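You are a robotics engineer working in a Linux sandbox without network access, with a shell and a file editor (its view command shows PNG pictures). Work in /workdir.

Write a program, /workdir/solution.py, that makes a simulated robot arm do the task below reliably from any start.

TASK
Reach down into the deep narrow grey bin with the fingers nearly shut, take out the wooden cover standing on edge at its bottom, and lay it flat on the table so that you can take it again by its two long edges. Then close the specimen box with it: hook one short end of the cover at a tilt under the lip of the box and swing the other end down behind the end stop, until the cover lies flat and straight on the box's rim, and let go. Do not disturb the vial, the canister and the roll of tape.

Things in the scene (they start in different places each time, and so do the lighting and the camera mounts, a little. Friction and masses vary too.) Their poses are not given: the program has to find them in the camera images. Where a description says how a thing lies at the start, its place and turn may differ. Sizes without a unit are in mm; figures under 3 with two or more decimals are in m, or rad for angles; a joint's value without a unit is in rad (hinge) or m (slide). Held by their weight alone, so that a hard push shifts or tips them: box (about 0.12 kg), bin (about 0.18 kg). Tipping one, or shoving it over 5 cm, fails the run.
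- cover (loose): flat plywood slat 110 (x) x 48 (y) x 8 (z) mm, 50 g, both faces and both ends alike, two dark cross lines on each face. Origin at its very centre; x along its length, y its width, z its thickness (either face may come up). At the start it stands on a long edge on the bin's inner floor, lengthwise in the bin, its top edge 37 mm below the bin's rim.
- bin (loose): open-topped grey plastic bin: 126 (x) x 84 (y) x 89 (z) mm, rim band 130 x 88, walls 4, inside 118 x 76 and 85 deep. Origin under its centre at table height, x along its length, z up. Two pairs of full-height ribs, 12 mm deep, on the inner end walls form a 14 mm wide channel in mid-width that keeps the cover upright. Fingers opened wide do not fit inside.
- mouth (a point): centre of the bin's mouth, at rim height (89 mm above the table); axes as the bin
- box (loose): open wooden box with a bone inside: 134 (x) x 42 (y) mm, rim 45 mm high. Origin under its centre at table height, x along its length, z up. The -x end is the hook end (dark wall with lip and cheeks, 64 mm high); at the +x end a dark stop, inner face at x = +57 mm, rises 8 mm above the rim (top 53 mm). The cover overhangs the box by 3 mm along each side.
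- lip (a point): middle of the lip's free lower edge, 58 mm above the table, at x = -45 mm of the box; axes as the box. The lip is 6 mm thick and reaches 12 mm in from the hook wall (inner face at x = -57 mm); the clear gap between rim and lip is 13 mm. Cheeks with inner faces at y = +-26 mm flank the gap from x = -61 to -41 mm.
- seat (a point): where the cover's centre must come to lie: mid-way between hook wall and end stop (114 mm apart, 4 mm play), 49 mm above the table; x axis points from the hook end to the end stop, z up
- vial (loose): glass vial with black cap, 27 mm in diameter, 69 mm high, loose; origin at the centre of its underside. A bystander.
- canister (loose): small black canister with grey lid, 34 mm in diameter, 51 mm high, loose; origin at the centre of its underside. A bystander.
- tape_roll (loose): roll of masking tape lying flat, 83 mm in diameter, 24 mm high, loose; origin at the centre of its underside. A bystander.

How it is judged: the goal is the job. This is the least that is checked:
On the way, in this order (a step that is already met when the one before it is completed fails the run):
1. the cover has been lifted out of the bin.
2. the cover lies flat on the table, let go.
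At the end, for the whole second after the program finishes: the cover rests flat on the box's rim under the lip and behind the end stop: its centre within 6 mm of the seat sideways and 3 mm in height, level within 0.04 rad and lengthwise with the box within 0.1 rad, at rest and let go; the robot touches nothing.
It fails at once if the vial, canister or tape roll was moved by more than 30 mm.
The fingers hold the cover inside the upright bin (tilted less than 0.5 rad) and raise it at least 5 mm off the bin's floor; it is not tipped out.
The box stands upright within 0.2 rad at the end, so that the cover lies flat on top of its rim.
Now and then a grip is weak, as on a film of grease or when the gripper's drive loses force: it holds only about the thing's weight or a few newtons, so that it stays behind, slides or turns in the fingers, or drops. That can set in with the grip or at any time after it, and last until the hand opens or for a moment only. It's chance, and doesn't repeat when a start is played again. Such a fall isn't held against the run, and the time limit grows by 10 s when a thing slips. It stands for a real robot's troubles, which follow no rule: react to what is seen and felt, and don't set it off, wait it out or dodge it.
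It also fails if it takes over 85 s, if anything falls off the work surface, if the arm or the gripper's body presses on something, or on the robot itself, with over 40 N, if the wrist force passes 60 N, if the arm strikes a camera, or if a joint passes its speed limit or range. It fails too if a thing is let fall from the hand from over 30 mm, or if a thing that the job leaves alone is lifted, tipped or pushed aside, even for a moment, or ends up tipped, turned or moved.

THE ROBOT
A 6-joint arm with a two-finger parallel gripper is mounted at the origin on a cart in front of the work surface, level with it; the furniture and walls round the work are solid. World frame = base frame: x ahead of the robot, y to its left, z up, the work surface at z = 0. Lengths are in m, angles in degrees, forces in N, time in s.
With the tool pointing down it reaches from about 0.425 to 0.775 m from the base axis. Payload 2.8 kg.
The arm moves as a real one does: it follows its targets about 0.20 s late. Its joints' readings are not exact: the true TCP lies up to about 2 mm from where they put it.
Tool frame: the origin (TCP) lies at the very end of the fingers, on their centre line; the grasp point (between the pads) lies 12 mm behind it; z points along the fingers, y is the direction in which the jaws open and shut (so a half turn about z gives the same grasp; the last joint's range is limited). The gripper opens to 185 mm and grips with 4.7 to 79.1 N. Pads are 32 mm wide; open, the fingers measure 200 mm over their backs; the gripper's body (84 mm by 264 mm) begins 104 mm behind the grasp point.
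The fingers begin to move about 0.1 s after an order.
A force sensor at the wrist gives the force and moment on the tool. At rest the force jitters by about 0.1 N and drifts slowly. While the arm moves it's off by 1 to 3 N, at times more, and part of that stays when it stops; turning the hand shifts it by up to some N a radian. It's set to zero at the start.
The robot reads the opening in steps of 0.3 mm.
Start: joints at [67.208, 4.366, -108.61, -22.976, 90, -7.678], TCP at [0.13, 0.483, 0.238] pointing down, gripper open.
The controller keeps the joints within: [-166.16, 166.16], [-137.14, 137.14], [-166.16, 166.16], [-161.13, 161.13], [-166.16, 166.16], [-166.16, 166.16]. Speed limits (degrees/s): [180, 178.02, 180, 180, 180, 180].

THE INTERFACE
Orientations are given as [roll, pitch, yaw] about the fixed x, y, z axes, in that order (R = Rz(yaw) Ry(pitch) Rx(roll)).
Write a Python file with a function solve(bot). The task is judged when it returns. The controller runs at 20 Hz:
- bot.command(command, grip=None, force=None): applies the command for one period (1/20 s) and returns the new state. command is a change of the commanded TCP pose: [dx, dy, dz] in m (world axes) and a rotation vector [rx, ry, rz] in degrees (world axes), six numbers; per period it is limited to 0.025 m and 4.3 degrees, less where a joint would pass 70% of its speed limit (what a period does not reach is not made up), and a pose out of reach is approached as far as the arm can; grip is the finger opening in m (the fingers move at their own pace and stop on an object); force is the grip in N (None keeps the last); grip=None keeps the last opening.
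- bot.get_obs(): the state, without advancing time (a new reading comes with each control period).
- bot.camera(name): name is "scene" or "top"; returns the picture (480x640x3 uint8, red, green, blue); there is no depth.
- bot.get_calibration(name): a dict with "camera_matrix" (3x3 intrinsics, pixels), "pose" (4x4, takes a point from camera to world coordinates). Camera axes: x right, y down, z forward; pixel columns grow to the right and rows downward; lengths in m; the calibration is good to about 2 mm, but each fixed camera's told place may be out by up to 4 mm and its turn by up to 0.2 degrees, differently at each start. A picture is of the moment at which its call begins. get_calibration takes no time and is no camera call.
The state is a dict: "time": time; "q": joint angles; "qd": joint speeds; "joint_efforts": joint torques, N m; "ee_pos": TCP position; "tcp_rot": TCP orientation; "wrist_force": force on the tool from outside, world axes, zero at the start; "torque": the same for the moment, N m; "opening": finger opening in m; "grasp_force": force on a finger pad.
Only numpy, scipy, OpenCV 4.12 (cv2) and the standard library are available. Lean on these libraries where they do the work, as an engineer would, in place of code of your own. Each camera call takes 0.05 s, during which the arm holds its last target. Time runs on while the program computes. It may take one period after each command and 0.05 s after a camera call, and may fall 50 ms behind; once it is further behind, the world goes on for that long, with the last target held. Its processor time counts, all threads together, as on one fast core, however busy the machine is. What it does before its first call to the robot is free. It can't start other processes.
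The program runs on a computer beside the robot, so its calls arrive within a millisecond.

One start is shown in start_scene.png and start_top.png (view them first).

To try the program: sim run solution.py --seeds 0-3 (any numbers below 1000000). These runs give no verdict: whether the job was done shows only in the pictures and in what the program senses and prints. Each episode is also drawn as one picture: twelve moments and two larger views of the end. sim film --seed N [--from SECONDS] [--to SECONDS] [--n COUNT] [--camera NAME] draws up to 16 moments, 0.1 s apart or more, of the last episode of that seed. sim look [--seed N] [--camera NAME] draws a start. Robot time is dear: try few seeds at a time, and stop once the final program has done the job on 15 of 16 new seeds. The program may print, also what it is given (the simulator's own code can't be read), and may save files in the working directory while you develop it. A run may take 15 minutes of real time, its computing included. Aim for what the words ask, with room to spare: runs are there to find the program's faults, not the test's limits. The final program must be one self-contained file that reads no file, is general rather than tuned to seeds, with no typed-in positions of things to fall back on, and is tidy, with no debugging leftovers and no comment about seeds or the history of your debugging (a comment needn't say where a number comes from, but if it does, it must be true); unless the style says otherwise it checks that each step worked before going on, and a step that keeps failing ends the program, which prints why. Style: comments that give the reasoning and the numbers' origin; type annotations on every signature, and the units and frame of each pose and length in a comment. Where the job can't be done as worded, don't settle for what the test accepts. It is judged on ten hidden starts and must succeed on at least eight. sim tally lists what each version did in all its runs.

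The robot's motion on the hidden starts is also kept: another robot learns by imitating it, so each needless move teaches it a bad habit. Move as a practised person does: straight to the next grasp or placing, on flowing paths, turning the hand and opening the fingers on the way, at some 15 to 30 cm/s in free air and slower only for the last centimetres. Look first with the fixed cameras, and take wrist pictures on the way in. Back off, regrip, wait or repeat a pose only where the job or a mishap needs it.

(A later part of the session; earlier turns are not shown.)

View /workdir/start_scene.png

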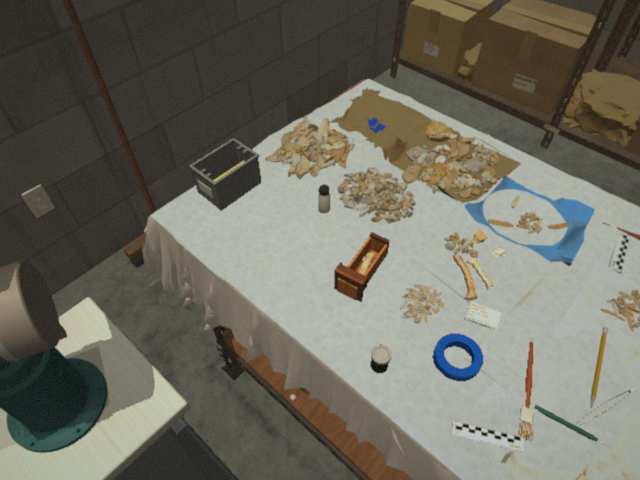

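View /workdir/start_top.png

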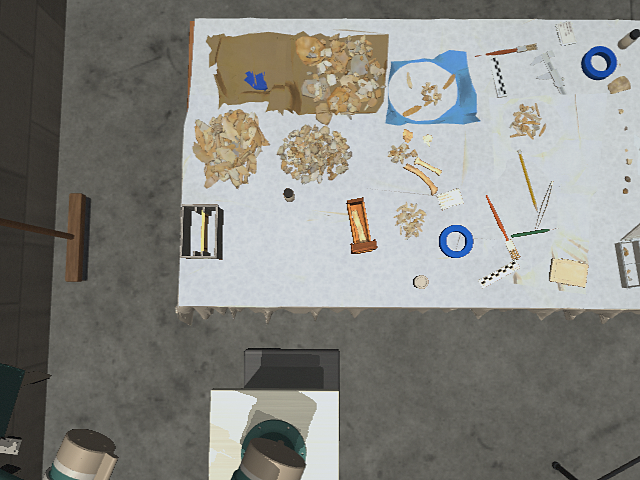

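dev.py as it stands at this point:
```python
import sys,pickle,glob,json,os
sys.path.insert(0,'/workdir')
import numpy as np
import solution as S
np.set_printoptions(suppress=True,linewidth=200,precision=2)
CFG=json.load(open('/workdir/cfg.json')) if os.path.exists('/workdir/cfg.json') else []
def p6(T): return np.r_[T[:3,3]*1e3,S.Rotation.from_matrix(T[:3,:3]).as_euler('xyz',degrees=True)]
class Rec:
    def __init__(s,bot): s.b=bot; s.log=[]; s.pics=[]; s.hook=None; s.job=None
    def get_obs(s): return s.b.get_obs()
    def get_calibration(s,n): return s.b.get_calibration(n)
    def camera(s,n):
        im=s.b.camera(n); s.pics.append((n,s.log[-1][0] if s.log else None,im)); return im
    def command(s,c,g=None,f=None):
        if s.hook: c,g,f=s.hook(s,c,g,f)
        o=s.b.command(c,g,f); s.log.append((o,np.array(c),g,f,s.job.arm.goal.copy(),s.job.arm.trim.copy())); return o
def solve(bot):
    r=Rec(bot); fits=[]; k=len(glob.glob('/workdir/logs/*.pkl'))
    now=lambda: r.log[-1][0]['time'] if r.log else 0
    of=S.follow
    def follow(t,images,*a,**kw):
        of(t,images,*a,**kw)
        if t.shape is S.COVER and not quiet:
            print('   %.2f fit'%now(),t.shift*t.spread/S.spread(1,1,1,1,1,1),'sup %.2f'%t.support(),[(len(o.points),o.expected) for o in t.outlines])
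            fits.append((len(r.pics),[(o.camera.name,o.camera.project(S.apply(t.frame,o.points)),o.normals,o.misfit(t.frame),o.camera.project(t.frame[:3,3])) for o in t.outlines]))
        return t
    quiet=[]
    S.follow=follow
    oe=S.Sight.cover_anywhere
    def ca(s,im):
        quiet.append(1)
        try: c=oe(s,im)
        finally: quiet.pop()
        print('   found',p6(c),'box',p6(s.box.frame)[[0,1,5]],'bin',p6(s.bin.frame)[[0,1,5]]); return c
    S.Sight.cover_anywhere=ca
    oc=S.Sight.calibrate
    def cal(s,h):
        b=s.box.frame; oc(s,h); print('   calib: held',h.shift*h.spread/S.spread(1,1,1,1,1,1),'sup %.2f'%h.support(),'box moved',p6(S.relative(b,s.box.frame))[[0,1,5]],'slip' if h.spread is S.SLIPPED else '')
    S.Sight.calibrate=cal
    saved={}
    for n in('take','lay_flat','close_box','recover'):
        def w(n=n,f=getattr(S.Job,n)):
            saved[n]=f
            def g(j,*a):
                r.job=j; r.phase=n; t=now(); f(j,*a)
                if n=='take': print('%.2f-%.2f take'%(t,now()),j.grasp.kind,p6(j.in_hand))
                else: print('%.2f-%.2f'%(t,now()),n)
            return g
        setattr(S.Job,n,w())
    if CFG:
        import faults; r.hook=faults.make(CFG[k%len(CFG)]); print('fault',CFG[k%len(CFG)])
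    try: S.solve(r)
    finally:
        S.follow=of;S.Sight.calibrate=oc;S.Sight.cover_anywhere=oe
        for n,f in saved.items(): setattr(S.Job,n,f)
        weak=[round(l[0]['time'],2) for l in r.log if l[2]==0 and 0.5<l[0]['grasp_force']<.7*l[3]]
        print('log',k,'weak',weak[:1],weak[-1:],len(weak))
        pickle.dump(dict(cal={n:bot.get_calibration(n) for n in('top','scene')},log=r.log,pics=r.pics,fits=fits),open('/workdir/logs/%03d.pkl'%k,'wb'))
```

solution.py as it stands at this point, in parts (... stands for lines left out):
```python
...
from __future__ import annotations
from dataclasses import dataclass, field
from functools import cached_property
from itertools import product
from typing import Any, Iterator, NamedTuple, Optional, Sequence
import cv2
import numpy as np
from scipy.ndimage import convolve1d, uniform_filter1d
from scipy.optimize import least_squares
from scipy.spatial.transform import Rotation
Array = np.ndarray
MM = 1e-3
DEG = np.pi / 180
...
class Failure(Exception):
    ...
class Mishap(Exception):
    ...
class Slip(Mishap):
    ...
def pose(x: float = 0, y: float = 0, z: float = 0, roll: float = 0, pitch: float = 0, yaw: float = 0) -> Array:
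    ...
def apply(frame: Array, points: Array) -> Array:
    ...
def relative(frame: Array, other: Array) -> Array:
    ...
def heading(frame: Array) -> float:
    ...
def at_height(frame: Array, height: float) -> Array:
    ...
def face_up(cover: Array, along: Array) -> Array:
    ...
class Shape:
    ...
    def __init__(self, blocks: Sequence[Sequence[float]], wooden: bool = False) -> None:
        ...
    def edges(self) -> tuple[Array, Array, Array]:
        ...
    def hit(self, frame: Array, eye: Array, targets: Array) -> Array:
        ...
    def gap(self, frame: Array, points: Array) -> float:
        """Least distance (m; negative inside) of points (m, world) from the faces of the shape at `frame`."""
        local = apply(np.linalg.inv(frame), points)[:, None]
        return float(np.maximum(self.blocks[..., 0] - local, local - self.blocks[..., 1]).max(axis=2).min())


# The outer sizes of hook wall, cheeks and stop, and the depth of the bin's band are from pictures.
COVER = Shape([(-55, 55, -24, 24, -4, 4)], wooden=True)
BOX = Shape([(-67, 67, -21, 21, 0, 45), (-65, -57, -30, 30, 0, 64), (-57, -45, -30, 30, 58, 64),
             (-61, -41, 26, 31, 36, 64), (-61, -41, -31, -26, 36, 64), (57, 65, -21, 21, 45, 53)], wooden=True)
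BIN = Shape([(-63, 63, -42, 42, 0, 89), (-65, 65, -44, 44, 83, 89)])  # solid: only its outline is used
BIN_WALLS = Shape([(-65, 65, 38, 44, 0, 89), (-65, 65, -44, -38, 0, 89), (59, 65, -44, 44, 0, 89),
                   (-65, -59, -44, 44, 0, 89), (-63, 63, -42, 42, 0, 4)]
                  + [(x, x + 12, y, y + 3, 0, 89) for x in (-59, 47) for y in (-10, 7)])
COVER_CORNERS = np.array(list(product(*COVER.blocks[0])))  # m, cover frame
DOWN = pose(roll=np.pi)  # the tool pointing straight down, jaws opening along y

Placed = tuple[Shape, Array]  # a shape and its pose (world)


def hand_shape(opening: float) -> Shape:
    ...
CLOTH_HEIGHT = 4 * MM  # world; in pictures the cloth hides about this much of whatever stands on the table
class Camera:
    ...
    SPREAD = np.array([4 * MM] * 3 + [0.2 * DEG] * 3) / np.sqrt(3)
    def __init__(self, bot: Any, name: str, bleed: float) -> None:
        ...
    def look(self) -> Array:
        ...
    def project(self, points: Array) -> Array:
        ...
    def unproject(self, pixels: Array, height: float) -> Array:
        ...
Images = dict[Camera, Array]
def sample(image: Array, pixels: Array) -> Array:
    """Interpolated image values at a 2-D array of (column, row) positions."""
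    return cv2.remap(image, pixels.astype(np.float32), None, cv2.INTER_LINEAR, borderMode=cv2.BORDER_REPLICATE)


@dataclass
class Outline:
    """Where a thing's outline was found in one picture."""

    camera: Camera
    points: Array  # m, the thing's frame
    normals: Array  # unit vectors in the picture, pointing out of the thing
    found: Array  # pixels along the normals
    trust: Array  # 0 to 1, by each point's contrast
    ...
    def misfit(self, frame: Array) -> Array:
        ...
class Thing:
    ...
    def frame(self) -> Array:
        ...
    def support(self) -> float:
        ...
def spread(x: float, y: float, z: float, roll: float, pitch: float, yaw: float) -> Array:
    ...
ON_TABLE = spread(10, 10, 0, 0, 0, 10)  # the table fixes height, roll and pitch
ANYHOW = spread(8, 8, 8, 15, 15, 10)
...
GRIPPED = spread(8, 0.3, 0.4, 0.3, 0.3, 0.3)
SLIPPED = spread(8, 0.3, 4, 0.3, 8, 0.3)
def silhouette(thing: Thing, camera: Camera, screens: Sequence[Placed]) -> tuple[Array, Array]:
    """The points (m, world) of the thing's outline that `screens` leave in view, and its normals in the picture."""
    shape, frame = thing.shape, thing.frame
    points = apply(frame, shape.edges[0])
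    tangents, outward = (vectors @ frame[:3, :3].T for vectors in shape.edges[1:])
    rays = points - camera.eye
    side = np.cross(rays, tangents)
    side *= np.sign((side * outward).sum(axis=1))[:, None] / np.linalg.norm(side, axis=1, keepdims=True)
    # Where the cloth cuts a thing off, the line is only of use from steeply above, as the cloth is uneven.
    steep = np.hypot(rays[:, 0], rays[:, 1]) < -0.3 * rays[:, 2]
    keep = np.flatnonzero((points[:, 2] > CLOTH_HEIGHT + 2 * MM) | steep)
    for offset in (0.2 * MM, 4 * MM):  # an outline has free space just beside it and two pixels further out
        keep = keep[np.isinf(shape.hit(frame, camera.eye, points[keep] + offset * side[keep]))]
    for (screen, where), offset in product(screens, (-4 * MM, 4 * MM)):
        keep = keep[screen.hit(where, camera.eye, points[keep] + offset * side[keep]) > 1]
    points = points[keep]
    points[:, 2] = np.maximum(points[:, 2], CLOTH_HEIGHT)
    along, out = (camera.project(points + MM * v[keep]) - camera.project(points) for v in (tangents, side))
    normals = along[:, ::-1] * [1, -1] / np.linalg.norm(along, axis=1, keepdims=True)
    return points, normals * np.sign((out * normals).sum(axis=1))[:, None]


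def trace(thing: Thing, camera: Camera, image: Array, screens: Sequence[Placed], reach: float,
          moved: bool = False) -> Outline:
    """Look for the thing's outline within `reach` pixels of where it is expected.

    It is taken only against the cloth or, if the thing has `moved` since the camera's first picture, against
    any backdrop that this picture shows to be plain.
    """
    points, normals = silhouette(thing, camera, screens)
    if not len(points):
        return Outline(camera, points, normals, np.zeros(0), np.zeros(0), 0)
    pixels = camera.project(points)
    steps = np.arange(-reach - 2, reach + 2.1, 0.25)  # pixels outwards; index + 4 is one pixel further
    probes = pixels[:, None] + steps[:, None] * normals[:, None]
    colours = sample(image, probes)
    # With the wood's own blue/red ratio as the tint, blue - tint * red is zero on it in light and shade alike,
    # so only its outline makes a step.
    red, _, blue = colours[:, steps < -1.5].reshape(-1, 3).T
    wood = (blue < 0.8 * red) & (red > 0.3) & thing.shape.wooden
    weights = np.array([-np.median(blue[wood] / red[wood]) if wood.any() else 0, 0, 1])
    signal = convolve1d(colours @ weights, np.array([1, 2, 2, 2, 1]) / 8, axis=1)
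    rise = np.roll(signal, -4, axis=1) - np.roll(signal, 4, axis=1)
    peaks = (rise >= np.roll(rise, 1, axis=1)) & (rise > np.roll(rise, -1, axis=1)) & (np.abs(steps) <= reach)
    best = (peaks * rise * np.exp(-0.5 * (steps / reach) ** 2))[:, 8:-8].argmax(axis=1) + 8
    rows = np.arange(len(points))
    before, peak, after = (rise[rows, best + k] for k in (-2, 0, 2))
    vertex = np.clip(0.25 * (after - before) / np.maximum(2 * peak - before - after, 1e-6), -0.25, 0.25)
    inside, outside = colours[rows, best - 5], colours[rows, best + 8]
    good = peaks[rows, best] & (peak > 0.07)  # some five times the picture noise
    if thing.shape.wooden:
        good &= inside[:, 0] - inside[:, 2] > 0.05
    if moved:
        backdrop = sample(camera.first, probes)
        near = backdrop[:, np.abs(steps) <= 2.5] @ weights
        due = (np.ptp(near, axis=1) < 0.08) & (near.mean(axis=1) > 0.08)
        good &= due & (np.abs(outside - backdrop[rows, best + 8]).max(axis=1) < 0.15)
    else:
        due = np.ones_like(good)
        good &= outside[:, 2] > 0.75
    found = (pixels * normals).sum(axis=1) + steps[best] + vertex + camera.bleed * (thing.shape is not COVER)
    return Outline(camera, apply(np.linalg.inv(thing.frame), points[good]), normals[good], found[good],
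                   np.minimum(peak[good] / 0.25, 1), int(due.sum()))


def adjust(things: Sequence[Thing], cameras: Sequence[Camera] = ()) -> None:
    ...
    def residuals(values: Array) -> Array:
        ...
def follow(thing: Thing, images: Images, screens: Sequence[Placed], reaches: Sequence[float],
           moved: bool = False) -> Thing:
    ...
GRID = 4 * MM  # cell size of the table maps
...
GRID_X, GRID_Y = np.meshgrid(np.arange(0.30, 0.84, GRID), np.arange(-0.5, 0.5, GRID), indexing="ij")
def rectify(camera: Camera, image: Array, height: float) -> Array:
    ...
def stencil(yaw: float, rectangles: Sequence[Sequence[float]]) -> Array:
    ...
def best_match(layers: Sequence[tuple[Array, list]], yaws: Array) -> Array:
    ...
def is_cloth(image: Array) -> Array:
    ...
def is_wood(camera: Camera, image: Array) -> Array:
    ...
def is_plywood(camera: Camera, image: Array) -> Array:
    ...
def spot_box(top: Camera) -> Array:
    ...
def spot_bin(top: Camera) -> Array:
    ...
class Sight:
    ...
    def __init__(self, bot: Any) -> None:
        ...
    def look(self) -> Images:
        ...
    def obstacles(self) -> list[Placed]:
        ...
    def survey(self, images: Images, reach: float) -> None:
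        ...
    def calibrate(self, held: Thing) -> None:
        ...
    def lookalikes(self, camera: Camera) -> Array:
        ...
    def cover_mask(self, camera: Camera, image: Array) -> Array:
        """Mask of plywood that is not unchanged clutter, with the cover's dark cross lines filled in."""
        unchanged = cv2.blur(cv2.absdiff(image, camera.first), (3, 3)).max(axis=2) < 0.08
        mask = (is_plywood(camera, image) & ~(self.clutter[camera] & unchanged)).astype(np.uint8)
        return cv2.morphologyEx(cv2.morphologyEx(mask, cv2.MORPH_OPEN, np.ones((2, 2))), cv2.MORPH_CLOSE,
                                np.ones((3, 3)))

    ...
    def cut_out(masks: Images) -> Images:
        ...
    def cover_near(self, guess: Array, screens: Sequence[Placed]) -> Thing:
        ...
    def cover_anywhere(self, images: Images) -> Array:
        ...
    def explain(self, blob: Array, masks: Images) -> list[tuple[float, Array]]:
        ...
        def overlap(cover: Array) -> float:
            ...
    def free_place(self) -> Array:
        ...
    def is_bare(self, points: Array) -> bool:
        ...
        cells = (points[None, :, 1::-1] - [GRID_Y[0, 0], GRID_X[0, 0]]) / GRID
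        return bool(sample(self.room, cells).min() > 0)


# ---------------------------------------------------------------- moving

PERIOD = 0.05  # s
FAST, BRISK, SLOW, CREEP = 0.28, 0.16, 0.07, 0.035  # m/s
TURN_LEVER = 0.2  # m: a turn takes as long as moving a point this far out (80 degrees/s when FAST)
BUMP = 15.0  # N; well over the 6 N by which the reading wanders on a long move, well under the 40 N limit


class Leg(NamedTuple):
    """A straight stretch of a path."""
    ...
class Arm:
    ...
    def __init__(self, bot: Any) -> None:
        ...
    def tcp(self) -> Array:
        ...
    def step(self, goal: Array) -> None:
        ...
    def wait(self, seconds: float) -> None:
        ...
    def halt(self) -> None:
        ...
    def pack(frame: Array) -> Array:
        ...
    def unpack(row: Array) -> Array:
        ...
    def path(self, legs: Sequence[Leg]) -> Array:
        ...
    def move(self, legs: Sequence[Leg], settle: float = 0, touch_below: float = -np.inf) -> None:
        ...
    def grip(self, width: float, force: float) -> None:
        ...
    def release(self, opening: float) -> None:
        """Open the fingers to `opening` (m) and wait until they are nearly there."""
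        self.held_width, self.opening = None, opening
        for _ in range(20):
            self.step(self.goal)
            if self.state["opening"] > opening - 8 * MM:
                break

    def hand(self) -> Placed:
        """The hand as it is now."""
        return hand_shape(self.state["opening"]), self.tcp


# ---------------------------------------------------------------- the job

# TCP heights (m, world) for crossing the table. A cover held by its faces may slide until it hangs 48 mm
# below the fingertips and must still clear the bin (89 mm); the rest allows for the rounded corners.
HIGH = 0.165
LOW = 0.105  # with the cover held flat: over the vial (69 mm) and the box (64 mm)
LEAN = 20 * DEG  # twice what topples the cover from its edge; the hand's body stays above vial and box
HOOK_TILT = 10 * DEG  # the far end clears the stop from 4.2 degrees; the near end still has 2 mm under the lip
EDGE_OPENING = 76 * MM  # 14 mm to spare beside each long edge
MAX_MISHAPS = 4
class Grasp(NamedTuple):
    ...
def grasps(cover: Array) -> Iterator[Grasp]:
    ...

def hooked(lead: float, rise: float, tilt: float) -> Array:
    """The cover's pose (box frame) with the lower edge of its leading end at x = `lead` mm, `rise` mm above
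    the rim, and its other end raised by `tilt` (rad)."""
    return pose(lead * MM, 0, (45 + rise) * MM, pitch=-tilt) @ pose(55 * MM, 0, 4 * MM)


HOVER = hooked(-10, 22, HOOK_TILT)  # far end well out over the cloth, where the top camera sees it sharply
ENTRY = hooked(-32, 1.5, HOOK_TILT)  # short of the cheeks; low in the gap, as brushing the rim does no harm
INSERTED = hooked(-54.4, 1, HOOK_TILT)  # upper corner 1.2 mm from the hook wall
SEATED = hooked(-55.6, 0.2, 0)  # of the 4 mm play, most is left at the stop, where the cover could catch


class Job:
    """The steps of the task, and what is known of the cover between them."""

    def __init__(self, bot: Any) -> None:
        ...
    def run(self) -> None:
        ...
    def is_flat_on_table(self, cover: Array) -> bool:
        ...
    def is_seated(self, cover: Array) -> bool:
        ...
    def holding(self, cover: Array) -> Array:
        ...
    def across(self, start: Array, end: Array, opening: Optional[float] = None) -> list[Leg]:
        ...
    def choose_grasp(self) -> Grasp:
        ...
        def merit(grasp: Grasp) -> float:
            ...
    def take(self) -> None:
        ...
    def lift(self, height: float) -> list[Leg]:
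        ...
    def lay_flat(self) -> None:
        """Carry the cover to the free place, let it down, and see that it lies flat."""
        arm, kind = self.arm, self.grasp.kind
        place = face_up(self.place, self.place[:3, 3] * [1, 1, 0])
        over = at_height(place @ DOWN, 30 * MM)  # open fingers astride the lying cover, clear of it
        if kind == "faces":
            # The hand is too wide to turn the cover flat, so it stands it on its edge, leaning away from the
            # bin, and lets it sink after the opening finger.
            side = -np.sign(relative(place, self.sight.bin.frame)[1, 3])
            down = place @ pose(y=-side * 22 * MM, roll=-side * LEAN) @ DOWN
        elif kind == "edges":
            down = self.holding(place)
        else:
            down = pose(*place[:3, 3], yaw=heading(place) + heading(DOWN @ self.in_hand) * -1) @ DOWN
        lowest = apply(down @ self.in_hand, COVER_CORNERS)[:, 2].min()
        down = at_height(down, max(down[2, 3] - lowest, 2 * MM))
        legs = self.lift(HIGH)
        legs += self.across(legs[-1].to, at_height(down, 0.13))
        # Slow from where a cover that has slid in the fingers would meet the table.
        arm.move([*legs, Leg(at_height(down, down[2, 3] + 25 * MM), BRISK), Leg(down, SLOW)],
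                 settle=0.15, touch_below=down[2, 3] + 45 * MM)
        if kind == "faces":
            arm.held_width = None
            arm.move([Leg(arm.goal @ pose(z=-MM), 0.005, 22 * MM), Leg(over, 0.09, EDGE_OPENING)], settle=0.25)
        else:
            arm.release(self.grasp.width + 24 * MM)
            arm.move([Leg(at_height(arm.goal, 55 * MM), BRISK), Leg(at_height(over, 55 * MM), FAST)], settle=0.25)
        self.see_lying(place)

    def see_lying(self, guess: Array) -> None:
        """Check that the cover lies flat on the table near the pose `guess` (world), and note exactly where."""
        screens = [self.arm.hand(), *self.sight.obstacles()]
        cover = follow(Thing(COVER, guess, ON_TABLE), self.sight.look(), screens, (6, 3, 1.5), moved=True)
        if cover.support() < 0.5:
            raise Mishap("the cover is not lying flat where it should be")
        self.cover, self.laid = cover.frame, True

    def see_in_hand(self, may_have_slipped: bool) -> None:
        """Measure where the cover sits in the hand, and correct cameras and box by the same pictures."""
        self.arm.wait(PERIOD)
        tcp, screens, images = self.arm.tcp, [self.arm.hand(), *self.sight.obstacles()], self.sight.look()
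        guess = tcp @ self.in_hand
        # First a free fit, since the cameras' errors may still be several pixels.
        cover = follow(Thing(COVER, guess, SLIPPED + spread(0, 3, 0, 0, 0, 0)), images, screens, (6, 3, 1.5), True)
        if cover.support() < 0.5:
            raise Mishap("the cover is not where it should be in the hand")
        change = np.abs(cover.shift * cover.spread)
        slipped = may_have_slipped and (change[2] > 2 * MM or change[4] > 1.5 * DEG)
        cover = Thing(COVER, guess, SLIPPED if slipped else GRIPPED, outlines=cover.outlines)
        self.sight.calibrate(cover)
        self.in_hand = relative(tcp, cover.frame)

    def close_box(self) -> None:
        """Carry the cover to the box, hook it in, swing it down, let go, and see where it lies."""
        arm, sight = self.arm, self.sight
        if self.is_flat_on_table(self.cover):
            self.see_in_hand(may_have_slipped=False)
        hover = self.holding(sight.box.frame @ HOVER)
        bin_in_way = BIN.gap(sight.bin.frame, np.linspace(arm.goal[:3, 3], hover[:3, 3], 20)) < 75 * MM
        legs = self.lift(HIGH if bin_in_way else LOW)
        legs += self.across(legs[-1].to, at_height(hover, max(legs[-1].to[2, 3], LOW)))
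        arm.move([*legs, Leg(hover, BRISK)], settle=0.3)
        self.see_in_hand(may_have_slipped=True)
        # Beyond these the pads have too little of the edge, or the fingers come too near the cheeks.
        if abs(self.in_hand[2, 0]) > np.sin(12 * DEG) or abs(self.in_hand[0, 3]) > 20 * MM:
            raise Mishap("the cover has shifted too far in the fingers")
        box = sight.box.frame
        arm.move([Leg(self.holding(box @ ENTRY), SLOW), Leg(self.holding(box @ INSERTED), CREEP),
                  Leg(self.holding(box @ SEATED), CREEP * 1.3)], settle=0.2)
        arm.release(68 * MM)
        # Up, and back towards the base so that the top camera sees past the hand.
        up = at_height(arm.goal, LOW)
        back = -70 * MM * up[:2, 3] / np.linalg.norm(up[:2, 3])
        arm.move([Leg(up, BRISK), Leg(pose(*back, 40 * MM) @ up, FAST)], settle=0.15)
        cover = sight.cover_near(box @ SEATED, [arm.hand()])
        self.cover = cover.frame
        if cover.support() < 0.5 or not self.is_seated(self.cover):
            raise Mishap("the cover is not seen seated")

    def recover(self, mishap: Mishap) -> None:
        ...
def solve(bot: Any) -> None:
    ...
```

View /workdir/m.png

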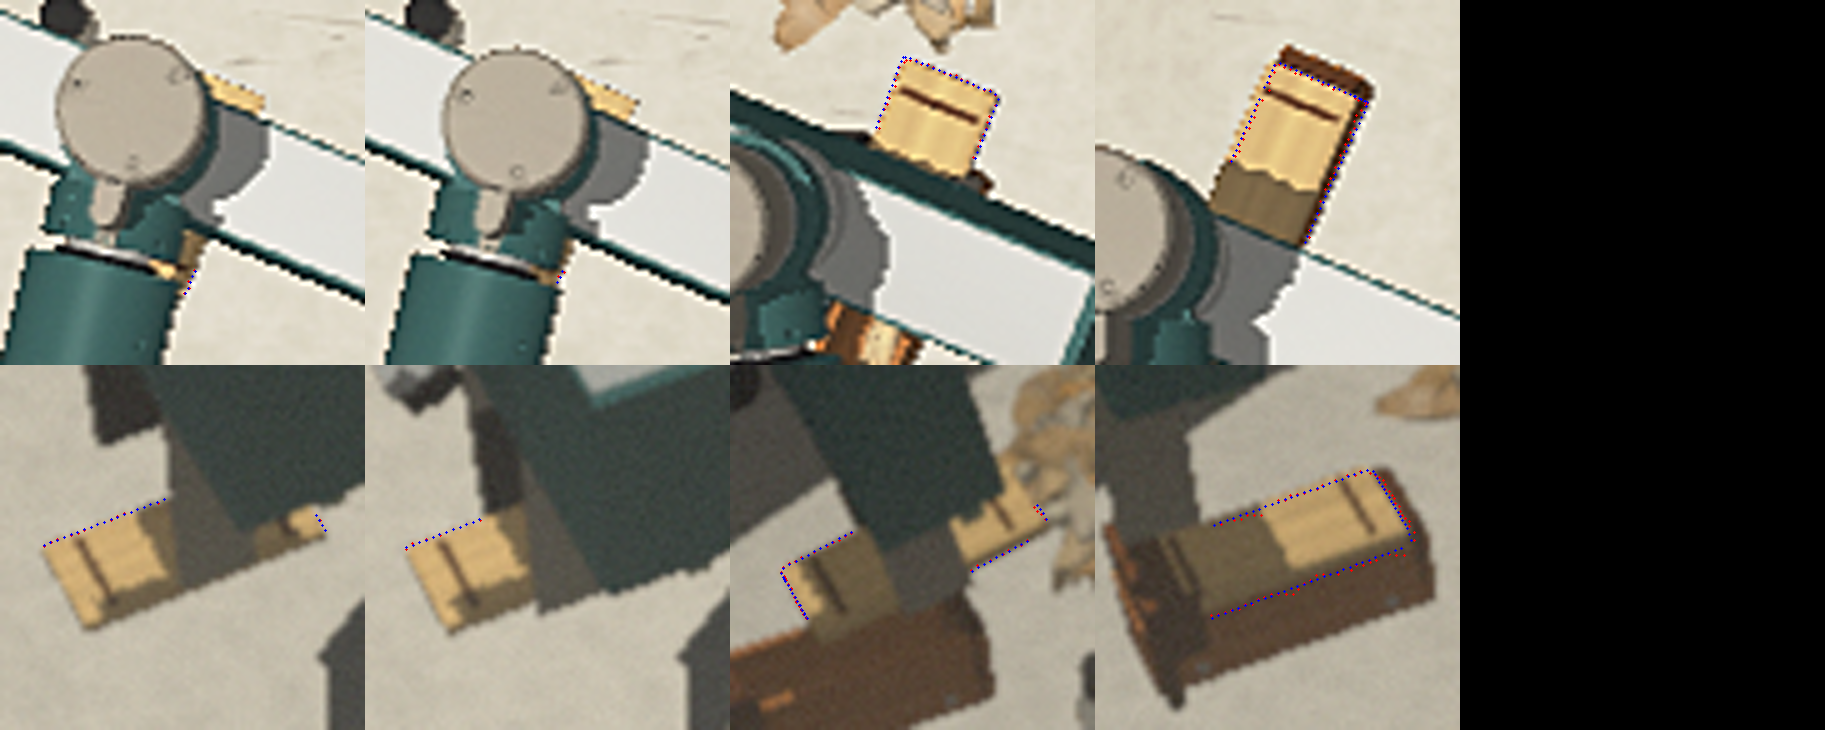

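```bash
cd /workdir; python3 - <<'E'
s=open('solution.py').read()
def rep(a,b):
    global s
    assert s.count(a)>=1,a
    s=s.replace(a,b)
rep('''    # Where the cloth cuts a thing off, the line is only of use from steeply above, as the cloth is uneven.
    steep = np.hypot(rays[:, 0], rays[:, 1]) < -0.3 * rays[:, 2]
    keep = np.flatnonzero((points[:, 2] > CLOTH_HEIGHT + 2 * MM) | steep)
''','''    keep = np.arange(len(points))
''')
rep('''    return Outline(camera, apply(np.linalg.inv(thing.frame), points[good]), normals[good], found[good],
                   np.minimum(peak[good] / 0.25, 1), int(due.sum()))''','''    trust = np.minimum(peak / 0.25, 1)
    # The cloth is uneven, so the line where it cuts a thing off is exact only from steeply above.
    rays = points - camera.eye
    trust[(points[:, 2] < CLOTH_HEIGHT + 2 * MM) & (np.hypot(rays[:, 0], rays[:, 1]) > -0.3 * rays[:, 2])] *= 0.25
    return Outline(camera, apply(np.linalg.inv(thing.frame), points[good]), normals[good], found[good],
                   trust[good], int(due.sum()))''')
rep("# 0 to 1, by each point's contrast","# 0 to 1: the weight of each point")
rep("camera.bleed * (thing.shape is not COVER)","camera.bleed")
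rep('''        return cv2.morphologyEx(cv2.morphologyEx(mask, cv2.MORPH_OPEN, np.ones((2, 2))), cv2.MORPH_CLOSE,
                                np.ones((3, 3)))''','''        return cv2.morphologyEx(cv2.medianBlur(mask, 3), cv2.MORPH_CLOSE, np.ones((3, 3)))''')
rep('''    def hand(self) -> Placed:
        """The hand as it is now."""
        return hand_shape(self.state["opening"]), self.tcp
''','''    def parts(self) -> list[Placed]:
        """The hand and the link behind the wrist, as they are now: what may hide the cover from a camera."""
        wrist = apply(self.tcp, np.array([0, 0, -0.28]))  # m, world
        return [(hand_shape(self.state["opening"]), self.tcp), (LINK, pose(*wrist, yaw=self.state["q"][0] * DEG))]
''')
rep("[self.arm.hand(), *self.sight.obstacles()]","[*self.arm.parts(), *self.sight.obstacles()]")
rep("[arm.hand()]","arm.parts()")
rep('''COVER_CORNERS =''','''LINK = Shape([(-250, 0, -38, 38, -38, 38)])  # from the wrist back towards the base, as pictures show it
COVER_CORNERS =''')
rep("hooked(-10, 22, HOOK_TILT)","hooked(-4, 18, HOOK_TILT)")
rep("ENTRY = hooked(-32, 1.5, HOOK_TILT)  # short of the cheeks; low in the gap, as brushing the rim does no harm","ENTRY = hooked(-18, 3.5, HOOK_TILT)  # 23 mm short of the cheeks, for the arm to steady after the corner")
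rep("hooked(-54.4, 1, HOOK_TILT)  # upper corner 1.2 mm from the hook wall","hooked(-54.4, 0.8, HOOK_TILT)  # 1.2 mm from the hook wall; low, as brushing the rim does no harm")
rep("0.28, 0.16, 0.07, 0.035","0.28, 0.16, 0.07, 0.04")
rep("CREEP * 1.3","CREEP")
rep("side * 22 * MM","side * 18 * MM")
rep('''            down = pose(*place[:3, 3], yaw=heading(place) + heading(DOWN @ self.in_hand) * -1) @ DOWN
''','''            turn = heading(place) - heading(face_up(arm.goal @ self.in_hand, place[:3, 0]))
            down = pose(*place[:3, 3], yaw=heading(arm.goal) + turn) @ DOWN
''')
rep('''        self.arm.wait(PERIOD)
        tcp, screens, images = self.arm.tcp, [*self.arm.parts(), *self.sight.obstacles()], self.sight.look()
''','''        self.arm.wait(2 * PERIOD)
        tcp, screens, images = self.arm.tcp, [*self.arm.parts(), *self.sight.obstacles()], self.sight.look()
''')
rep("change[4] > 1.5 * DEG","change[4] > 2.5 * DEG")
open('solution.py','w').write(s)
s=open('dev.py').read()
rep("k=len(glob.glob('/workdir/logs/*.pkl'))","k=int(abs(bot.get_calibration('top')['pose'][0][3])*1e7)%1000")
rep("""S.relative(b,s.box.frame))[[0,1,5]],""","""S.relative(b,s.box.frame))[[0,1,5]],'res',[round(float(o.misfit(h.frame).mean()),2) for o in h.outlines if len(o.points)],""")
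open('dev.py','w').write(s)
E
rm logs/*; sim film --seed 1 --from 6.6 --to 8.1 --n 16; sim run dev.py --seeds 2-5
```

```text
picture: /workdir/pics/part_0_1.png
seed 2: ran (18.81 s, 0.46 s of it while the program computed)
  peaks (forces smoothed over 0.04 s; joint_speed as a share of its limit): {'wrist_N': 9.34, 'joint_speed': 0.25}
  printed:
    0.00-5.11 take faces [-0.29  0.   -5.28 90.    0.    0.  ]
       9.81 fit [0.43 3.55 0.   0.   0.   0.19] sup 1.00 [(13, 13), (69, 69)]
    5.11-9.81 lay_flat
    9.81-11.06 take edges [  1.61   0.    -3.07 180.    -0.02   0.  ]
       11.16 fit [ 0.41  3.46  0.98  0.   -0.88  0.02] sup 0.98 [(10, 10), (41, 42)]
       calib: held [-0.13  0.06  0.07  0.01  0.02 -0.  ] sup 0.98 box moved [-0.59 -3.61 -0.04] res [0.02, -0.08] 
       13.31 fit [-0.52  0.19 -0.11 -0.03 -0.65  0.  ] sup 1.00 [(43, 43), (48, 48)]
       calib: held [-0.49  0.02 -0.02 -0.07 -0.1   0.1 ] sup 1.00 box moved [-0.02 -0.09 -0.  ] res [-0.03, 0.04] 
       17.41 fit [ 2.92 -0.56 -0.06  1.5  -1.36 -0.9 ] sup 0.94 [(76, 77), (75, 75)]
    11.06-17.41 close_box
    The cover is seated on the box.
    log 564 weak [5.01] [5.01] 1
seed 3: ran (17.52 s, 0.52 s of it while the program computed)
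  peaks (forces smoothed over 0.04 s; joint_speed as a share of its limit): {'wrist_N': 8.36, 'joint_speed': 0.58}
  printed:
    0.00-4.07 take faces [-0.21  0.   -5.29 90.    0.    0.  ]
       8.37 fit [-2.02  0.49  0.    0.    0.    0.07] sup 0.99 [(18, 18), (76, 77)]
    4.07-8.37 lay_flat
    8.37-9.62 take edges [  1.13   0.    -2.95 180.    -0.03   0.  ]
       9.72 fit [ 0.03 -0.85  0.53 -0.01  0.18  0.  ] sup 0.97 [(15, 15), (53, 54)]
       calib: held [-0.15 -0.01 -0.01 -0.01  0.   -0.  ] sup 0.97 box moved [-0.24  0.55  0.  ] res [-0.03, 0.23] 
       11.97 fit [ 1.41  0.5   0.09 -0.01 -0.72  0.  ] sup 0.99 [(50, 50), (24, 25)]
       calib: held [ 1.42  0.07  0.01 -0.01 -0.02  0.04] sup 0.96 box moved [ 0.06 -0.29 -0.02] res [0.0, 0.13] 
       16.07 fit [ 0.95  0.92  0.78 -1.66 -1.36 -0.35] sup 0.93 [(69, 71), (65, 65)]
    9.62-16.07 close_box
    The cover is seated on the box.
    log 395 weak [] [] 0
seed 4: ran (18.78 s, 0.53 s of it while the program computed)
  peaks (forces smoothed over 0.04 s; joint_speed as a share of its limit): {'wrist_N': 8.62, 'joint_speed': 0.3}
  printed:
    0.00-5.08 take faces [-0.28  0.   -5.21 90.    0.    0.  ]
       9.58 fit [-0.67 -0.87  0.    0.    0.    0.15] sup 0.97 [(6, 6), (66, 68)]
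    5.08-9.58 lay_flat
    9.58-10.83 take edges [  1.12   0.    -3.01 180.    -0.03   0.  ]
       10.93 fit [ 0.7  -0.5  -0.44  0.    0.32  0.  ] sup 0.93 [(0, 0), (39, 42)]
       calib: held [ 0.79  0.01  0.01  0.01  0.01 -0.01] sup 0.93 box moved [-0.27  1.61 -0.12] res [-0.05] 
       13.23 fit [-1.24  0.67  0.23 -0.01 -0.78  0.02] sup 0.89 [(27, 27), (26, 30)]
       calib: held [-1.01  0.07  0.03 -0.03 -0.06  0.11] sup 0.89 box moved [ 0.16 -0.55 -0.02] res [-0.01, -0.04] 
       17.33 fit [ 3.7  -0.65 -0.89  0.44 -1.46 -1.5 ] sup 0.91 [(66, 68), (73, 73)]
    10.83-17.33 close_box
    The cover is seated on the box.
    log 177 weak [] [] 0
seed 5: ran (17.97 s, 0.47 s of it while the program computed)
  peaks (forces smoothed over 0.04 s; joint_speed as a share of its limit): {'wrist_N': 7.32, 'joint_speed': 0.36}
  printed:
    0.00-4.03 take faces [-0.14  0.   -5.27 90.    0.    0.  ]
       8.53 fit [ 3.52  4.18  0.    0.    0.   -0.43] sup 1.00 [(2, 2), (64, 64)]
    4.03-8.53 lay_flat
    8.53-9.78 take edges [  0.98   0.    -2.34 180.    -0.17   0.  ]
       9.88 fit [-0.48  0.42 -0.36  0.    0.73  0.02] sup 0.95 [(17, 18), (47, 48)]
       calib: held [-0.7   0.02  0.04  0.01  0.02 -0.01] sup 0.97 box moved [-0.29 -0.37 -0.02] res [-0.03, -0.08] 
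       12.47 fit [ 1.31  0.6   0.21 -0.   -1.22  0.03] sup 0.91 [(40, 40), (14, 18)]
       calib: held [1.26 0.06 0.   0.   0.   0.05] sup 0.91 box moved [ 0.01 -0.24 -0.01] res [0.01, 0.05] 
       16.57 fit [ 0.71  1.11  1.35 -0.75 -0.42  0.23] sup 0.95 [(58, 59), (38, 38)]
    9.78-16.57 close_box
    The cover is seated on the box.
    log 85 weak [] [] 0
seed 2 drawn, picture: /workdir/pics/film_21_2.png
seed 3 drawn, picture: /workdir/pics/film_21_3.png
seed 4 drawn, picture: /workdir/pics/film_21_4.png
seed 5 drawn, picture: /workdir/pics/film_21_5.png
4 run
```

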